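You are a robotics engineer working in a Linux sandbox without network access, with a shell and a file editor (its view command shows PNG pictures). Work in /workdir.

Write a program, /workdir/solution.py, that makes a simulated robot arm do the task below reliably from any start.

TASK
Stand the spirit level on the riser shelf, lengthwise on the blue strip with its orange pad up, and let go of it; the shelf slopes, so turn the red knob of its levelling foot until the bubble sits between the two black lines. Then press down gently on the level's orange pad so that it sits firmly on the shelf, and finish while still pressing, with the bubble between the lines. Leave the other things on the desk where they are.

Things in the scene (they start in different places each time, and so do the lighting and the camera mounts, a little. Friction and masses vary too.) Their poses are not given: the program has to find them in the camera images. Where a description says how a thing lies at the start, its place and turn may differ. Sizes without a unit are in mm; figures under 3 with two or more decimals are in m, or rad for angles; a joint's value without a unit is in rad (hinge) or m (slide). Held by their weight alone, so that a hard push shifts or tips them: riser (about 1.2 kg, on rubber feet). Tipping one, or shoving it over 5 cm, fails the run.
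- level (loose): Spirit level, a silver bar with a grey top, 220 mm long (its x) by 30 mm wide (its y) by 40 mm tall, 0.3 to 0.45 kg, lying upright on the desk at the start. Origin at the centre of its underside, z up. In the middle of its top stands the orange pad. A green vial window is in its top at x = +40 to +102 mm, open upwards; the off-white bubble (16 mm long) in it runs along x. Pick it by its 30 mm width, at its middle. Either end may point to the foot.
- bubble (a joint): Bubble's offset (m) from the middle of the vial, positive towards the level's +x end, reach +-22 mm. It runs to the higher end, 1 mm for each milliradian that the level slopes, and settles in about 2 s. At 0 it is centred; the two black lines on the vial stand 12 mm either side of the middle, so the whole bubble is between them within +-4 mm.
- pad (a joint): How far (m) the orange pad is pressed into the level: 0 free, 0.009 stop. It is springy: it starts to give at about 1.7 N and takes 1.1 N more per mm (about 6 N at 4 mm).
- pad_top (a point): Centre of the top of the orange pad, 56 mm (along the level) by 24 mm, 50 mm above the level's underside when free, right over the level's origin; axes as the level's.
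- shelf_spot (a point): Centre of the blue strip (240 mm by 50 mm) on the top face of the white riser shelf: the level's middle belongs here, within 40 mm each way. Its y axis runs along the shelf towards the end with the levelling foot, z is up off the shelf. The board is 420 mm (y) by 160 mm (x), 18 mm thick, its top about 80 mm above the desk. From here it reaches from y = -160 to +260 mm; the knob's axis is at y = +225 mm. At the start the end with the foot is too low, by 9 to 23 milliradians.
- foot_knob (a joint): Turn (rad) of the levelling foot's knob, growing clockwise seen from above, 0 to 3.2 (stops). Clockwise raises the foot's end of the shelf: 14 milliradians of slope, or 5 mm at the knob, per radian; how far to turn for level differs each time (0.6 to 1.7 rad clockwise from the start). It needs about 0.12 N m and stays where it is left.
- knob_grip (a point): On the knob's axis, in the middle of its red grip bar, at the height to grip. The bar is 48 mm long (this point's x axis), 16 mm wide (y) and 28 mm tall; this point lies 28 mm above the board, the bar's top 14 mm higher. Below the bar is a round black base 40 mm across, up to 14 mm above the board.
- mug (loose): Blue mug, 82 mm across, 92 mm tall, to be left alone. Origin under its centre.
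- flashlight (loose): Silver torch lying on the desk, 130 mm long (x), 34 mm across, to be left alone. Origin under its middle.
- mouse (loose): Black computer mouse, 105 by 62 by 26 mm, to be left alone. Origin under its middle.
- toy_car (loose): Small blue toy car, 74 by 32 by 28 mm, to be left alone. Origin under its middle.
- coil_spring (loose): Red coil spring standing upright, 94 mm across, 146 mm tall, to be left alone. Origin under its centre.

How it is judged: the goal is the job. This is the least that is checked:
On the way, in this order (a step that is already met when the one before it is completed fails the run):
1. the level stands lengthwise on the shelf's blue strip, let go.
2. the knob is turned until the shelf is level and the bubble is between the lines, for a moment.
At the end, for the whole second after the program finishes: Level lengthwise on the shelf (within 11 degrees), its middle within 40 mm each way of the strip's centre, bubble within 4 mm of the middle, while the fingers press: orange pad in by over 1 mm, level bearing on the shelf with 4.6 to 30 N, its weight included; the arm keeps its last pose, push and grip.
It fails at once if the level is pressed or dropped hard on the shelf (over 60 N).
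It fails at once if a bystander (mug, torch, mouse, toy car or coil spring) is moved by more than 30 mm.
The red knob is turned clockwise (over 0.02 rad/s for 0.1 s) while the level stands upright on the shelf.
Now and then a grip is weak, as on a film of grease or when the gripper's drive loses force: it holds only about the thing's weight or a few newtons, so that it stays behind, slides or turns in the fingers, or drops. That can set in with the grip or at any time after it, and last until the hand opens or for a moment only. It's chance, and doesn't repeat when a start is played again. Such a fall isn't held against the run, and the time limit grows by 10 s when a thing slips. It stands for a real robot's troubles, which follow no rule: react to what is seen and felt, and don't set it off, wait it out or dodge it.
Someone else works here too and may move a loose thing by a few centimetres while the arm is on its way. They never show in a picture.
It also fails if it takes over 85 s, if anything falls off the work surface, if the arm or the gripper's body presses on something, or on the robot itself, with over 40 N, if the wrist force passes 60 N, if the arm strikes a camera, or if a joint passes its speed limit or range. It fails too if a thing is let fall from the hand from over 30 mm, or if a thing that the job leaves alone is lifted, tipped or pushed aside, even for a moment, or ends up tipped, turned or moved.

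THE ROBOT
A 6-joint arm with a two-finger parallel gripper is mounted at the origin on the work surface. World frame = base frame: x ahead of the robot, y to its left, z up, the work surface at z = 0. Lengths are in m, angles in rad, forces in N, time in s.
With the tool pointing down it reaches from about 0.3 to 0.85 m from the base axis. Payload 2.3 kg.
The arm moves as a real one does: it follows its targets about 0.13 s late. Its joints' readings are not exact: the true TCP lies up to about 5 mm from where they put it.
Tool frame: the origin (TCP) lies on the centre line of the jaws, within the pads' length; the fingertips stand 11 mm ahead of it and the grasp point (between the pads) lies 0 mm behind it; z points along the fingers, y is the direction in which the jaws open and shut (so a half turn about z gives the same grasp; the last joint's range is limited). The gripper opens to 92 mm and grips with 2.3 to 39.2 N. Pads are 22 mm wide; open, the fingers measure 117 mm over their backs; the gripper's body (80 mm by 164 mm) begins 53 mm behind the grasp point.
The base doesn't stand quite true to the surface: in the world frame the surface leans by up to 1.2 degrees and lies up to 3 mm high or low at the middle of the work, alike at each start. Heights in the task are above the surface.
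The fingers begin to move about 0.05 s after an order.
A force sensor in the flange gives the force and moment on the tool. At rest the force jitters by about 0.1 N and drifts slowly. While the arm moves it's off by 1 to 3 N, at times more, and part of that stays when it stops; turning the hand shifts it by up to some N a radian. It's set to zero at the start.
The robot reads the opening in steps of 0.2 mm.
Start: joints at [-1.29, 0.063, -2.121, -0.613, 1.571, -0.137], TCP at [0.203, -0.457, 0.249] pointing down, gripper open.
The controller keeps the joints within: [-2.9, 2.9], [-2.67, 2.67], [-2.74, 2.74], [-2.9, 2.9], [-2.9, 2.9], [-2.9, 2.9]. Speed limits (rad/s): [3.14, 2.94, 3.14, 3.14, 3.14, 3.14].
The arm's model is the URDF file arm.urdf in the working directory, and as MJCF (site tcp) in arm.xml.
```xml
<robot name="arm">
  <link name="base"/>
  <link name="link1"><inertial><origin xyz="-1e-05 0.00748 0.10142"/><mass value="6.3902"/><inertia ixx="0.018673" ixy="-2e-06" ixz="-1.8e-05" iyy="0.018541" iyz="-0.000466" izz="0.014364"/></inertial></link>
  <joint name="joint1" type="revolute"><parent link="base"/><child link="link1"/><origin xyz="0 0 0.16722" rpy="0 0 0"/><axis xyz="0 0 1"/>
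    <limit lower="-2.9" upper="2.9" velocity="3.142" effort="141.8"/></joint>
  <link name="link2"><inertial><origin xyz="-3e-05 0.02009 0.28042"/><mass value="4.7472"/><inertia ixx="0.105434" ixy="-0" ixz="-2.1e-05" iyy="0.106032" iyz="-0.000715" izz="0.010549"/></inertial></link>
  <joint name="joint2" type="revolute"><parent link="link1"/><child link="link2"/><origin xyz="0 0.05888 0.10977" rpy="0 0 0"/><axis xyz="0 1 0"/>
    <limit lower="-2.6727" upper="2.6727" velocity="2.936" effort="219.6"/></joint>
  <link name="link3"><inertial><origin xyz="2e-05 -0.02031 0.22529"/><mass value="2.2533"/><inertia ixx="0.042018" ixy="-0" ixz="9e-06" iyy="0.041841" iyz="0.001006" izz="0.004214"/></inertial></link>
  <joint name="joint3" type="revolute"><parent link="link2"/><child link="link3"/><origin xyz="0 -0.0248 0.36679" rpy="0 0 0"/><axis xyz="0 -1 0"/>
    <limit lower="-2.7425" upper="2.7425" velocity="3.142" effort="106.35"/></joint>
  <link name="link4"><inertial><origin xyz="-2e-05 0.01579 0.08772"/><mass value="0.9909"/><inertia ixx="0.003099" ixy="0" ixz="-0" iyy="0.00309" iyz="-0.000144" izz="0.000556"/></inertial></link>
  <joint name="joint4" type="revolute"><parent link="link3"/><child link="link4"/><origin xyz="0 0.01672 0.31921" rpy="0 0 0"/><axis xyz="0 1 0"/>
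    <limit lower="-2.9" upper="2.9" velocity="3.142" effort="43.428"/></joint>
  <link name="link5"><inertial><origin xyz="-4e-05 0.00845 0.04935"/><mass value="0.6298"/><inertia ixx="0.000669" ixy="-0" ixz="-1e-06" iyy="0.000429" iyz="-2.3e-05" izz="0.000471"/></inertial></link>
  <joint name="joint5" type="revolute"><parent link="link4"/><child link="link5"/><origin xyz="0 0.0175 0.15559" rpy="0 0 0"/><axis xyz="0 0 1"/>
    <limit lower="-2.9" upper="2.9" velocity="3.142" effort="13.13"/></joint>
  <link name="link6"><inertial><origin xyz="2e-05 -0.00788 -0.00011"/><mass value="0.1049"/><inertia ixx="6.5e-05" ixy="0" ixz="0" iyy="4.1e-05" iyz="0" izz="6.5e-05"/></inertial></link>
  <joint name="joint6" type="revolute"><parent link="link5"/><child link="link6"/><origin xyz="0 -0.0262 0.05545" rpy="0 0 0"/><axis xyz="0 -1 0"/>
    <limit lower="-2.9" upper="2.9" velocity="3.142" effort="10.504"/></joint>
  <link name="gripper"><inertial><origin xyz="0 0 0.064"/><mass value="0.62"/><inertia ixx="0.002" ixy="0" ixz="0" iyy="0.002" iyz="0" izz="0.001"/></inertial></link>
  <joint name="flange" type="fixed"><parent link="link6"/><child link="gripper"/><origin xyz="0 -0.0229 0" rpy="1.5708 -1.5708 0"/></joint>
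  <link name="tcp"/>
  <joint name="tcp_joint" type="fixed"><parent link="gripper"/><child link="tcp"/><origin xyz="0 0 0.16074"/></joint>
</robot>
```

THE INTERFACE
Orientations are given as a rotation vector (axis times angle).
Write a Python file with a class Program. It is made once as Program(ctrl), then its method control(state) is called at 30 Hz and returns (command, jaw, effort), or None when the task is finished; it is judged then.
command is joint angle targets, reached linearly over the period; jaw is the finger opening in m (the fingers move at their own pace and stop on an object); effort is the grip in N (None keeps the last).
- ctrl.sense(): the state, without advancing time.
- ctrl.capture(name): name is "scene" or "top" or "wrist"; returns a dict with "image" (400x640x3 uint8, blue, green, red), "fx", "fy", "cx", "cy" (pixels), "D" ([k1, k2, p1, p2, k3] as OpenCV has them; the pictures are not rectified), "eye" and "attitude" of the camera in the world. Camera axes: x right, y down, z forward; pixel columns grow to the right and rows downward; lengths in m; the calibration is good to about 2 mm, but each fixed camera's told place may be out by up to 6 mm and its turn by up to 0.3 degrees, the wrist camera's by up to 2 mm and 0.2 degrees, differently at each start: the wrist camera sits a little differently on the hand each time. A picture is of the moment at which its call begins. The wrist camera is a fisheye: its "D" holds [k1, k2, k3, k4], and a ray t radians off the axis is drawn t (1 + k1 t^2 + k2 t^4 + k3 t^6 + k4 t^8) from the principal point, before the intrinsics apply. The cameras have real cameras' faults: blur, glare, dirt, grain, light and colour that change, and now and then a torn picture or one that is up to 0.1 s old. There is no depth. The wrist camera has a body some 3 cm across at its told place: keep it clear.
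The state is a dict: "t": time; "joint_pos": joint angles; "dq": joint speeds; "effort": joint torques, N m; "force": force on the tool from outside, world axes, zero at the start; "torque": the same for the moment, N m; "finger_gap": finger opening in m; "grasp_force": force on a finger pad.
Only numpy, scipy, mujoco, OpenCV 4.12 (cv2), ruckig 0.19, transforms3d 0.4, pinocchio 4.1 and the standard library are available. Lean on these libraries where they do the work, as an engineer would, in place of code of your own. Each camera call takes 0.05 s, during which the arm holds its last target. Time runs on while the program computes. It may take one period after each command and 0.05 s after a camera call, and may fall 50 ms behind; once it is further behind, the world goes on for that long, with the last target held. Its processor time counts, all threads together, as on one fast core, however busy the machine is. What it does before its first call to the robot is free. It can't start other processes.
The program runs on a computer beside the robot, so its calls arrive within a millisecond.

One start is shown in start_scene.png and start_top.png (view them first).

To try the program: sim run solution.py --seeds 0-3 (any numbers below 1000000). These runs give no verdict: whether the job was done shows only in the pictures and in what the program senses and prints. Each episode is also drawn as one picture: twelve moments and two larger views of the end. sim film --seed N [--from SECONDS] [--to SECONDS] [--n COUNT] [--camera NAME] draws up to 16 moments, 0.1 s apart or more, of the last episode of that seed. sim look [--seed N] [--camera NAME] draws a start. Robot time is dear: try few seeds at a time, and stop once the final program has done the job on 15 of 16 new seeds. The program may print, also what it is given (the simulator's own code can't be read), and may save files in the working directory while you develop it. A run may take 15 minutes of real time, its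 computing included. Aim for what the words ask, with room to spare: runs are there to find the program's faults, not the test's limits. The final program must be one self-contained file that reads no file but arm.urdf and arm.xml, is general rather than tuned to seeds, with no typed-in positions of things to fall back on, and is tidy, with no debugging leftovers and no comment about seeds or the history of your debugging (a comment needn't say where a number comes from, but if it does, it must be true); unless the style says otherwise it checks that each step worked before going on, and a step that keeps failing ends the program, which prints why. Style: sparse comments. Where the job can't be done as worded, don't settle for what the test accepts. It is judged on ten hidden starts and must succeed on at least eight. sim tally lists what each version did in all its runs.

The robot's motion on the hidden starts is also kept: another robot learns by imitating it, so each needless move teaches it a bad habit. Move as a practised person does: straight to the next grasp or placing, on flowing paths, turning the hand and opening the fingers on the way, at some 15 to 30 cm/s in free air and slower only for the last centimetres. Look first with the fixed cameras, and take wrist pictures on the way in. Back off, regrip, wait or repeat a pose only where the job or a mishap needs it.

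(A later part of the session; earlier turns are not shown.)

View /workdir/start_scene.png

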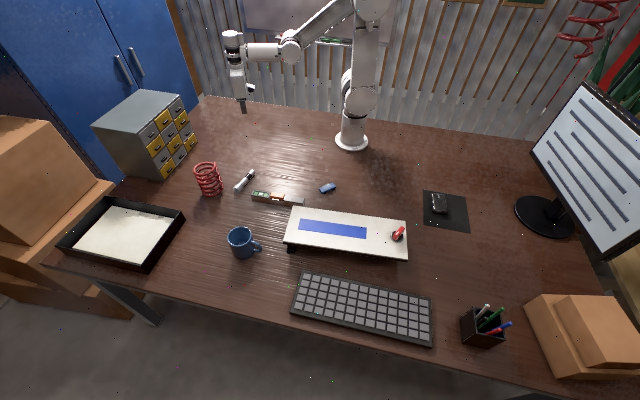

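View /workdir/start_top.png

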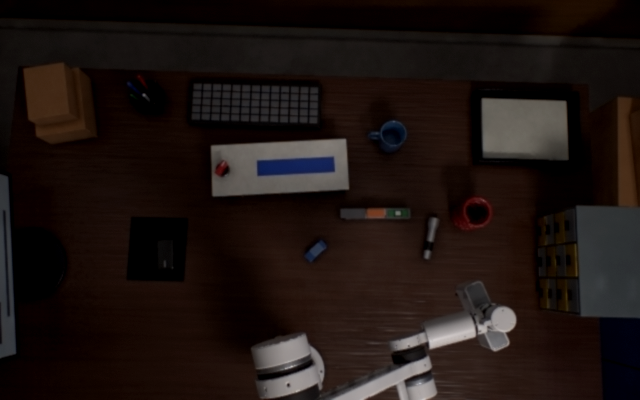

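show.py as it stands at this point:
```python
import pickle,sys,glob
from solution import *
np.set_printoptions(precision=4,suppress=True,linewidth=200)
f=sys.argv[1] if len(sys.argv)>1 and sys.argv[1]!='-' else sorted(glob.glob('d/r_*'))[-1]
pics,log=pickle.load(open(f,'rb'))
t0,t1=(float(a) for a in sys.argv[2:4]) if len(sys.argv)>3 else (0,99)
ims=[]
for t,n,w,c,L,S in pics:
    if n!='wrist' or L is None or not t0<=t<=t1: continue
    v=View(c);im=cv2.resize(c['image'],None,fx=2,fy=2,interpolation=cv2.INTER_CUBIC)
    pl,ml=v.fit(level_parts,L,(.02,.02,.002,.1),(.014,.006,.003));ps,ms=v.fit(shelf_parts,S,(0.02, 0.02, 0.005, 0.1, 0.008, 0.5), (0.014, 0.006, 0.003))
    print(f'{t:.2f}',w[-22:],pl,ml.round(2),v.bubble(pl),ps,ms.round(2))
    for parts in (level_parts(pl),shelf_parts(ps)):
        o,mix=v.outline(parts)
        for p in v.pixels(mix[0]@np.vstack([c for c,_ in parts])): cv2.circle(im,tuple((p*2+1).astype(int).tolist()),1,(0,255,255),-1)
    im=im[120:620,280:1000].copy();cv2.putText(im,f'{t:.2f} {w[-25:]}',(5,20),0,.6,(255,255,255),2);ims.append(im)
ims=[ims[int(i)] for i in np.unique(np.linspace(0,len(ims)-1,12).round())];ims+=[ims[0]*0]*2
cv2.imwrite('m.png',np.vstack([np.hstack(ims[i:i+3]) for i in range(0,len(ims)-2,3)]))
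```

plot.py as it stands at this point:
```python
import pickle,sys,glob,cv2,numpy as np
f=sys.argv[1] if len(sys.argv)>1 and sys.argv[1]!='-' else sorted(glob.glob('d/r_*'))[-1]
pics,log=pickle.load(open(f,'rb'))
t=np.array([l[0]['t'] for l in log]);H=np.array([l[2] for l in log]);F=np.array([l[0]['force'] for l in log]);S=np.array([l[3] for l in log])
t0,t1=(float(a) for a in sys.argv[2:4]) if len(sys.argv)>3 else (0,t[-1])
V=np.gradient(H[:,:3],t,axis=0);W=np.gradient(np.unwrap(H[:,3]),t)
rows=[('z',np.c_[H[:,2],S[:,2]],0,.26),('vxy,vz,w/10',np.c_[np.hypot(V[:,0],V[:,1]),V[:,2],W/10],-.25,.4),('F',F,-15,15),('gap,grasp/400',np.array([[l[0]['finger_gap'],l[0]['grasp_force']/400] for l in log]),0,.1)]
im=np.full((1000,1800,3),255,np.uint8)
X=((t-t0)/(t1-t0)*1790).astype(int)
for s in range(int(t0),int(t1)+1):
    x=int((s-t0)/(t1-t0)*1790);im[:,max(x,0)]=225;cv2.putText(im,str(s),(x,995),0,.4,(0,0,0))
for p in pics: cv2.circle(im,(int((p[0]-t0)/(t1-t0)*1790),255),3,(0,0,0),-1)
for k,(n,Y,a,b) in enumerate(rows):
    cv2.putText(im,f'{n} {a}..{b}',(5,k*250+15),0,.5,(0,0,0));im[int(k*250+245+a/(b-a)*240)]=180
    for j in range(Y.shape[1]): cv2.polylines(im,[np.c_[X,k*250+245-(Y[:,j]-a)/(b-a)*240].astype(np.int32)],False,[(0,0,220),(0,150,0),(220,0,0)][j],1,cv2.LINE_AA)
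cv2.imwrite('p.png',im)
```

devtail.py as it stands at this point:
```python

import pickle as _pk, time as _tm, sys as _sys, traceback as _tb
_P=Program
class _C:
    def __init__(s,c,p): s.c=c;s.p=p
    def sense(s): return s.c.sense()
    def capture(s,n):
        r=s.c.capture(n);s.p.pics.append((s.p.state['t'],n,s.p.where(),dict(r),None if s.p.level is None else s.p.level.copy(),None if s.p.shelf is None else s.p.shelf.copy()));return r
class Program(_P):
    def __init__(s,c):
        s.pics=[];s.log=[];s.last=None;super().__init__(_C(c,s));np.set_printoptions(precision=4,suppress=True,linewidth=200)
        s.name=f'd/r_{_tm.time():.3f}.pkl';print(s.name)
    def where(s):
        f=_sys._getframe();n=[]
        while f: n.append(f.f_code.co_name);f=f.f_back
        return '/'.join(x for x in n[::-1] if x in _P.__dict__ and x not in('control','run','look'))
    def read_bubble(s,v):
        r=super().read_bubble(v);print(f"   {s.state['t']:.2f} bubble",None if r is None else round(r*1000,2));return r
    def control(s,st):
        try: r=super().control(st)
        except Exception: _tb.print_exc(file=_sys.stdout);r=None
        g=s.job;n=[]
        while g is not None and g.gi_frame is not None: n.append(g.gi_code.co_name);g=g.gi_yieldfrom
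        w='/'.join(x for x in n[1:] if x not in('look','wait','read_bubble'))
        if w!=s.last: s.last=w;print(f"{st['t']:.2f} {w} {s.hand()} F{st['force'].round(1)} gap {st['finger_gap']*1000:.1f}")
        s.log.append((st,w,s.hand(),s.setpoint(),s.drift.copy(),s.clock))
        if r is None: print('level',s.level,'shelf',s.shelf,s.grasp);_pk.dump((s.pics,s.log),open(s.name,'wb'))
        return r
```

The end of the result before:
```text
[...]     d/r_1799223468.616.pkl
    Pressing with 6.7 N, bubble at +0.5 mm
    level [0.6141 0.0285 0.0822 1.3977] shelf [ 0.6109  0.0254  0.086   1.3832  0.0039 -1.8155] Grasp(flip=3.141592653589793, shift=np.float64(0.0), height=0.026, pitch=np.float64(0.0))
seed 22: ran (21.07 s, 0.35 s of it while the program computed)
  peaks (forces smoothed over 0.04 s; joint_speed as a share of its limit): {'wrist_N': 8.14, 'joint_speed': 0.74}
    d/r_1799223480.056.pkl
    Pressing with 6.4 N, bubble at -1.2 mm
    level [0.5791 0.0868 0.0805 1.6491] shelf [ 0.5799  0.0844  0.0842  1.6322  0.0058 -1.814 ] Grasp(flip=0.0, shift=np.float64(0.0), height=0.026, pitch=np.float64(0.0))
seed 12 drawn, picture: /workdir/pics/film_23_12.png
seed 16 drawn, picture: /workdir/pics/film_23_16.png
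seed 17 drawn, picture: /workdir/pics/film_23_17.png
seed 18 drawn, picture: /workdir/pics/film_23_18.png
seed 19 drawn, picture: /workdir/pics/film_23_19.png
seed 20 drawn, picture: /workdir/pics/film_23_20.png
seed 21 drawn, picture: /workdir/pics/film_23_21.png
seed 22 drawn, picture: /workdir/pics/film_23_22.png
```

```bash
cd /workdir; sed -i "s/_tm.time():.3f}/_tm.time():.6f}/" devtail.py; for s in 17 18 22; do awk "/^seed $s:/{p=1;print;next} /^seed/{p=0} p" last.txt; done; python show.py d/r_1799223419.874.pkl 14 30 | head -12; python plot.py d/r_1799223419.701.pkl
```

View /workdir/m.png

View /workdir/p.png

View /workdir/pics/film_23_18.png

```text
seed 17: ran (22.51 s, 0.28 s of it while the program computed)
  peaks (forces smoothed over 0.04 s; joint_speed as a share of its limit): {'wrist_N': 9.9, 'joint_speed': 0.74}
  printed:
    d/r_1799223419.874.pkl
    0.00 survey [ 0.2017 -0.4541  0.2544 -1.1531 -0.0086] F[0. 0. 0.] gap 91.9
    0.20 shelve_level/pick_level [ 0.2018 -0.4542  0.2544 -1.153  -0.0087] F[ 0.  -0.2  0.1] gap 91.9
    2.89 shelve_level/pick_level/close [ 0.4169 -0.2464  0.0248 -0.0391  0.0068] F[-1.2 -0.6  0.6] gap 60.1
    3.29 shelve_level/carry_level [ 0.4194 -0.2483  0.027  -0.0395 -0.0015] F[-1.5 -0.7 -0.4] gap 29.7
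    5.16 shelve_level/carry_level/lower [ 0.5978  0.0232  0.1339  1.3417 -0.0001] F[-1.2 -3.8 -3. ] gap 29.7
    6.26 shelve_level/carry_level [ 0.6231  0.0566  0.1102  1.5049 -0.    ] F[-1.9 -2.7  4.4] gap 29.9
    6.36 shelve_level/carry_level/release [ 0.6235  0.0566  0.1101  1.5049 -0.0002] F[-2.1 -2.4  6. ] gap 29.9
    6.49 reach_knob [ 0.6233  0.0567  0.1098  1.5049 -0.0001] F[ 0.1 -2.9  0.8] gap 36.2
    8.74 turn_knob [ 0.6367  0.2693  0.1506 -0.4193 -0.0019] F[-0.9 -0.1  0.3] gap 46.0
       8.84 bubble -19.5
       9.06 bubble -19.5
       9.28 bubble -20.25
       9.49 bubble -20.75
       9.71 bubble -21.0
    9.82 turn_knob/close [ 0.6383  0.2785  0.1079 -0.3295  0.0006] F[-1.  -0.9  0.1] gap 46.0
    10.22 turn_knob/twist [ 0.6389  0.2778  0.1082 -0.3217 -0.0018] F[-6.3 -8.3  1.5] gap 16.1
    12.36 turn_knob/settled_bubble [ 0.6365  0.2752  0.1154 -1.7614 -0.0017] F[-4.3 -5.   1.3] gap 15.9
       13.03 bubble 0.0
       13.24 bubble 0.5
       13.46 bubble 0.5
    13.46 turn_knob/release [ 0.6364  0.2752  0.1154 -1.7649 -0.0016] F[-4.1 -4.2  1. ] gap 15.9
    13.64 press_pad [ 0.6363  0.2758  0.1155 -1.7655  0.0006] F[ 0.7  0.  -0.5] gap 22.1
    15.34 press_pad/lower [ 0.6263  0.0702  0.1656 -0.0514 -0.0032] F[-0.6 -0.9  0.4] gap 0.4
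    16.57 press_pad/settled_bubble [ 0.6261  0.0558  0.1433  0.114  -0.0016] F[-3.8 -0.3  6.2] gap 0.4
       16.91 bubble None
       17.12 bubble None
       17.34 bubble None
       17.56 bubble None
       17.77 bubble None
       17.99 bubble None
       18.21 bubble None
       18.43 bubble None
       18.64 bubble None
       18.86 bubble None
       19.07 bubble None
       19.29 bubble None
       19.51 bubble None
       19.73 bubble None
       19.94 bubble None
       20.16 bubble None
       20.38 bubble None
       20.59 bubble None
       20.81 bubble None
       21.02 bubble None
    Stopped: the bubble can't be read
    21.21  [ 0.6261  0.0558  0.1423  0.114  -0.0014] F[-2.5 -0.   7.5] gap 0.4
    level [0.6242 0.0568 0.083  1.5138] shelf [ 0.6228  0.0535  0.0868  1.5001  0.0043 -1.7679] Grasp(flip=0.0, shift=np.float64(0.0), height=0.026, pitch=np.float64(0.0))
seed 18: ran (20.91 s, 0.33 s of it while the program computed)
  peaks (forces smoothed over 0.04 s; joint_speed as a share of its limit): {'wrist_N': 10.46, 'joint_speed': 0.95}; upsets: ['level was moved 35 mm at 2.0 s']
  printed:
    d/r_1799223419.701.pkl
    0.00 survey [ 0.2018 -0.4541  0.2544 -1.153  -0.0087] F[0. 0. 0.] gap 91.9
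    0.20 shelve_level/pick_level [ 0.2017 -0.4541  0.2544 -1.153  -0.0086] F[-0.1 -0.  -0. ] gap 91.9
    4.59 shelve_level/pick_level/close [ 0.5648 -0.1806  0.0248  0.962  -0.6001] F[ 2.9 -1.9 -0.6] gap 60.1
    4.99 shelve_level/carry_level [ 0.5664 -0.1811  0.0268  0.9671 -0.6002] F[ 1.7 -3.  -0.2] gap 29.7
    7.26 shelve_level/carry_level/lower [ 0.5032  0.1281  0.1372 -1.5552 -0.5889] F[ 1.1 -2.2 -2. ] gap 29.7
    8.39 shelve_level/carry_level [ 0.4832  0.1589  0.1085 -1.7613 -0.5997] F[-0.7  0.2  4.1] gap 29.9
    8.49 shelve_level/carry_level/release [ 0.4838  0.1589  0.1083 -1.7624 -0.6   ] F[-1.8 -0.4 10. ] gap 29.9
    8.62 reach_knob [ 0.4833  0.159   0.1078 -1.762  -0.5991] F[ 0.8 -0.6 -0.6] gap 36.2
    11.11 turn_knob [ 0.5201  0.3651  0.1478 -0.5146 -0.0004] F[ 0.9 -2.3  0.1] gap 46.0
       11.14 bubble -21.25
       11.36 bubble -21.5
       11.57 bubble -21.75
       11.79 bubble -22.0
    11.88 turn_knob/close [ 0.5191  0.3645  0.1056 -0.4887  0.0022] F[-0.3 -1.3  0.1] gap 46.0
    12.28 turn_knob/twist [ 0.5198  0.3646  0.1067 -0.4829 -0.001 ] F[-2.8 -6.4  1.1] gap 16.1
    14.54 turn_knob/settled_bubble [ 0.5199  0.3641  0.1147 -2.0235  0.0007] F[ 4.2 -2.8 -0.1] gap 15.9
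       15.21 bubble 0.75
       15.43 bubble 0.75
       15.64 bubble 0.75
    15.64 turn_knob/release [ 0.52    0.364   0.1147 -2.0273  0.0007] F[3.  0.3 0.5] gap 15.9
    15.82 press_pad [ 0.5196  0.364   0.1143 -2.0279 -0.0001] F[ 1.3  0.8 -0.2] gap 22.1
    17.59 press_pad/lower [ 0.4816  0.1597  0.1641 -0.1808 -0.0024] F[-0.7 -0.6  0.4] gap 0.4
    18.79 press_pad/settled_bubble [ 0.4802  0.143   0.1424 -0.012  -0.0016] F[-2.  -2.9  5.5] gap 0.4
       19.12 bubble 0.5
       19.34 bubble 0.25
       19.56 bubble 0.5
    Pressing with 6.7 N, bubble at +0.5 mm
    19.56  [ 0.4802  0.143   0.1414 -0.012  -0.0012] F[-0.8 -2.1  6.9] gap 0.4
    level [0.4789 0.1439 0.0821 1.3906] shelf [ 0.4762  0.1435  0.0858  1.3765  0.0042 -2.0274] Grasp(flip=3.141592653589793, shift=np.float64(0.015), height=0.026, pitch=np.float64(-0.6000000000000001))
seed 22: ran (21.07 s, 0.35 s of it while the program computed)
  peaks (forces smoothed over 0.04 s; joint_speed as a share of its limit): {'wrist_N': 8.14, 'joint_speed': 0.74}
  printed:
    d/r_1799223480.056.pkl
    0.00 survey [ 0.2018 -0.4542  0.2544 -1.153  -0.0086] F[0. 0. 0.] gap 91.9
    0.20 shelve_level/pick_level [ 0.2017 -0.4542  0.2544 -1.153  -0.0086] F[-0.1 -0.1 -0.2] gap 91.9
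    3.03 shelve_level/pick_level/close [ 0.4654 -0.3374  0.0252 -1.8442  0.0024] F[-0.5  1.1  0.1] gap 60.1
    3.43 shelve_level/carry_level [ 0.4669 -0.3386  0.0267 -1.844  -0.0004] F[-0.9  1.1 -1.6] gap 29.7
    6.10 shelve_level/carry_level/lower [ 0.5677  0.0533  0.1346  1.4103 -0.0005] F[ 0.8 -0.1 -4. ] gap 29.7
    7.23 shelve_level/carry_level [0.5798 0.0863 0.1095 1.6386 0.0002] F[0.2 1.1 3.4] gap 29.9
    7.33 shelve_level/carry_level/release [0.5804 0.0863 0.1094 1.6387 0.0003] F[-0.4  1.   7.5] gap 29.9
    7.47 reach_knob [0.5802 0.0863 0.1092 1.6387 0.0002] F[ 1.7  1.  -0.4] gap 36.2
    9.33 turn_knob [ 0.5673  0.273   0.157  -0.2723 -0.0023] F[ 1.7 -0.7  0.3] gap 46.0
       9.40 bubble -20.75
       9.62 bubble -20.75
       9.83 bubble -21.0
       10.05 bubble -21.25
       10.27 bubble -21.25
    10.35 turn_knob/close [ 0.5658  0.3094  0.1059 -0.4469  0.0002] F[ 0.6 -1.2  0.4] gap 46.0
    10.75 turn_knob/twist [ 0.5659  0.3091  0.1058 -0.4391 -0.001 ] F[-1.8 -5.   1. ] gap 16.1
    12.95 turn_knob/settled_bubble [ 0.5657  0.3084  0.1137 -1.9347  0.0008] F[ 0.5 -2.3 -2.3] gap 15.9
       13.62 bubble 1.5
       13.83 bubble 1.75
       14.05 bubble 1.75
    14.05 turn_knob/twist [ 0.5653  0.3082  0.1138 -1.9387  0.0012] F[ 3.3  3.8 -2. ] gap 15.9
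    14.80 turn_knob/settled_bubble [ 0.5651  0.3082  0.1133 -1.8173  0.0007] F[ 3.5  4.2 -2.6] gap 15.9
       15.47 bubble -0.25
       15.68 bubble -0.25
       15.90 bubble -0.5
    15.90 turn_knob/release [ 0.5651  0.3082  0.1133 -1.8149  0.0007] F[ 3.7  4.  -2.3] gap 15.9
    16.08 press_pad [ 0.565   0.308   0.113  -1.8145 -0.0002] F[-0.4  0.4 -0.2] gap 22.1
    17.85 press_pad/lower [ 0.5792  0.1041  0.1625  0.0505 -0.0024] F[ 0.9 -0.6 -0.3] gap 0.4
    18.95 press_pad/settled_bubble [ 0.5801  0.0863  0.1423  0.2406 -0.002 ] F[-0.5  0.1  5.8] gap 0.4
       19.28 bubble -1.0
       19.50 bubble -1.0
       19.72 bubble -1.25
    Pressing with 6.4 N, bubble at -1.2 mm
    19.72  [ 0.5801  0.0863  0.1414  0.2407 -0.0019] F[0.1 0.1 6.7] gap 0.4
    level [0.5791 0.0868 0.0805 1.6491] shelf [ 0.5799  0.0844  0.0842  1.6322  0.0058 -1.814 ] Grasp(flip=0.0, shift=np.float64(0.0), height=0.026, pitch=np.float64(0.0))
14.97 press_pad [0.6252 0.0541 0.0853 1.5186] [0.62 0.8 ] 0.00075 [ 0.6242  0.0537  0.0867  1.5048  0.0041 -1.6035] [0.4  0.74 0.26]
15.26 press_pad [0.6244 0.056  0.0842 1.5114] [0.47 0.9 ] 0.00125 [ 0.6243  0.0573  0.087   1.5056  0.0147 -1.6628] [0.37 0.86 0.76]
16.91 ess_pad/settled_bubble [0.6242 0.0568 0.0831 1.5135] [0.19 0.92] None [ 0.6241  0.0563  0.086   1.5042  0.0073 -1.6865] [0.4  0.78 0.67]
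17.12 ess_pad/settled_bubble [0.6242 0.0568 0.0831 1.5139] [0.14 0.92] None [ 0.6241  0.0563  0.086   1.5043  0.0074 -1.6872] [0.4  0.78 0.67]
17.34 ess_pad/settled_bubble [0.6242 0.0568 0.083  1.5142] [0.14 0.92] None [ 0.6241  0.0563  0.086   1.5042  0.0074 -1.6875] [0.4  0.78 0.66]
17.56 ess_pad/settled_bubble [0.6242 0.0568 0.083  1.5139] [0.19 0.92] None [ 0.6241  0.0563  0.0859  1.5042  0.0074 -1.6858] [0.41 0.78 0.66]
17.77 ess_pad/settled_bubble [0.6242 0.0568 0.083  1.5138] [0.17 0.94] None [ 0.6241  0.0563  0.0859  1.5042  0.0073 -1.6868] [0.4  0.78 0.67]
17.99 ess_pad/settled_bubble [0.6242 0.0568 0.083  1.514 ] [0.15 0.94] None [ 0.6241  0.0563  0.086   1.5042  0.0074 -1.6869] [0.4  0.78 0.66]
18.21 ess_pad/settled_bubble [0.6242 0.0568 0.083  1.514 ] [0.14 0.94] None [ 0.6241  0.0563  0.086   1.5042  0.0074 -1.6866] [0.4  0.78 0.67]
18.43 ess_pad/settled_bubble [0.6242 0.0568 0.083  1.5137] [0.17 0.94] None [ 0.6241  0.0563  0.0859  1.5042  0.0074 -1.6867] [0.4  0.78 0.66]
18.64 ess_pad/settled_bubble [0.6242 0.0568 0.083  1.5138] [0.17 0.92] None [ 0.6241  0.0563  0.086   1.5042  0.0074 -1.6862] [0.4  0.78 0.64]
18.86 ess_pad/settled_bubble [0.6242 0.0568 0.083  1.514 ] [0.14 0.92] None [ 0.6241  0.0563  0.086   1.5042  0.0073 -1.687 ] [0.41 0.78 0.67]
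```

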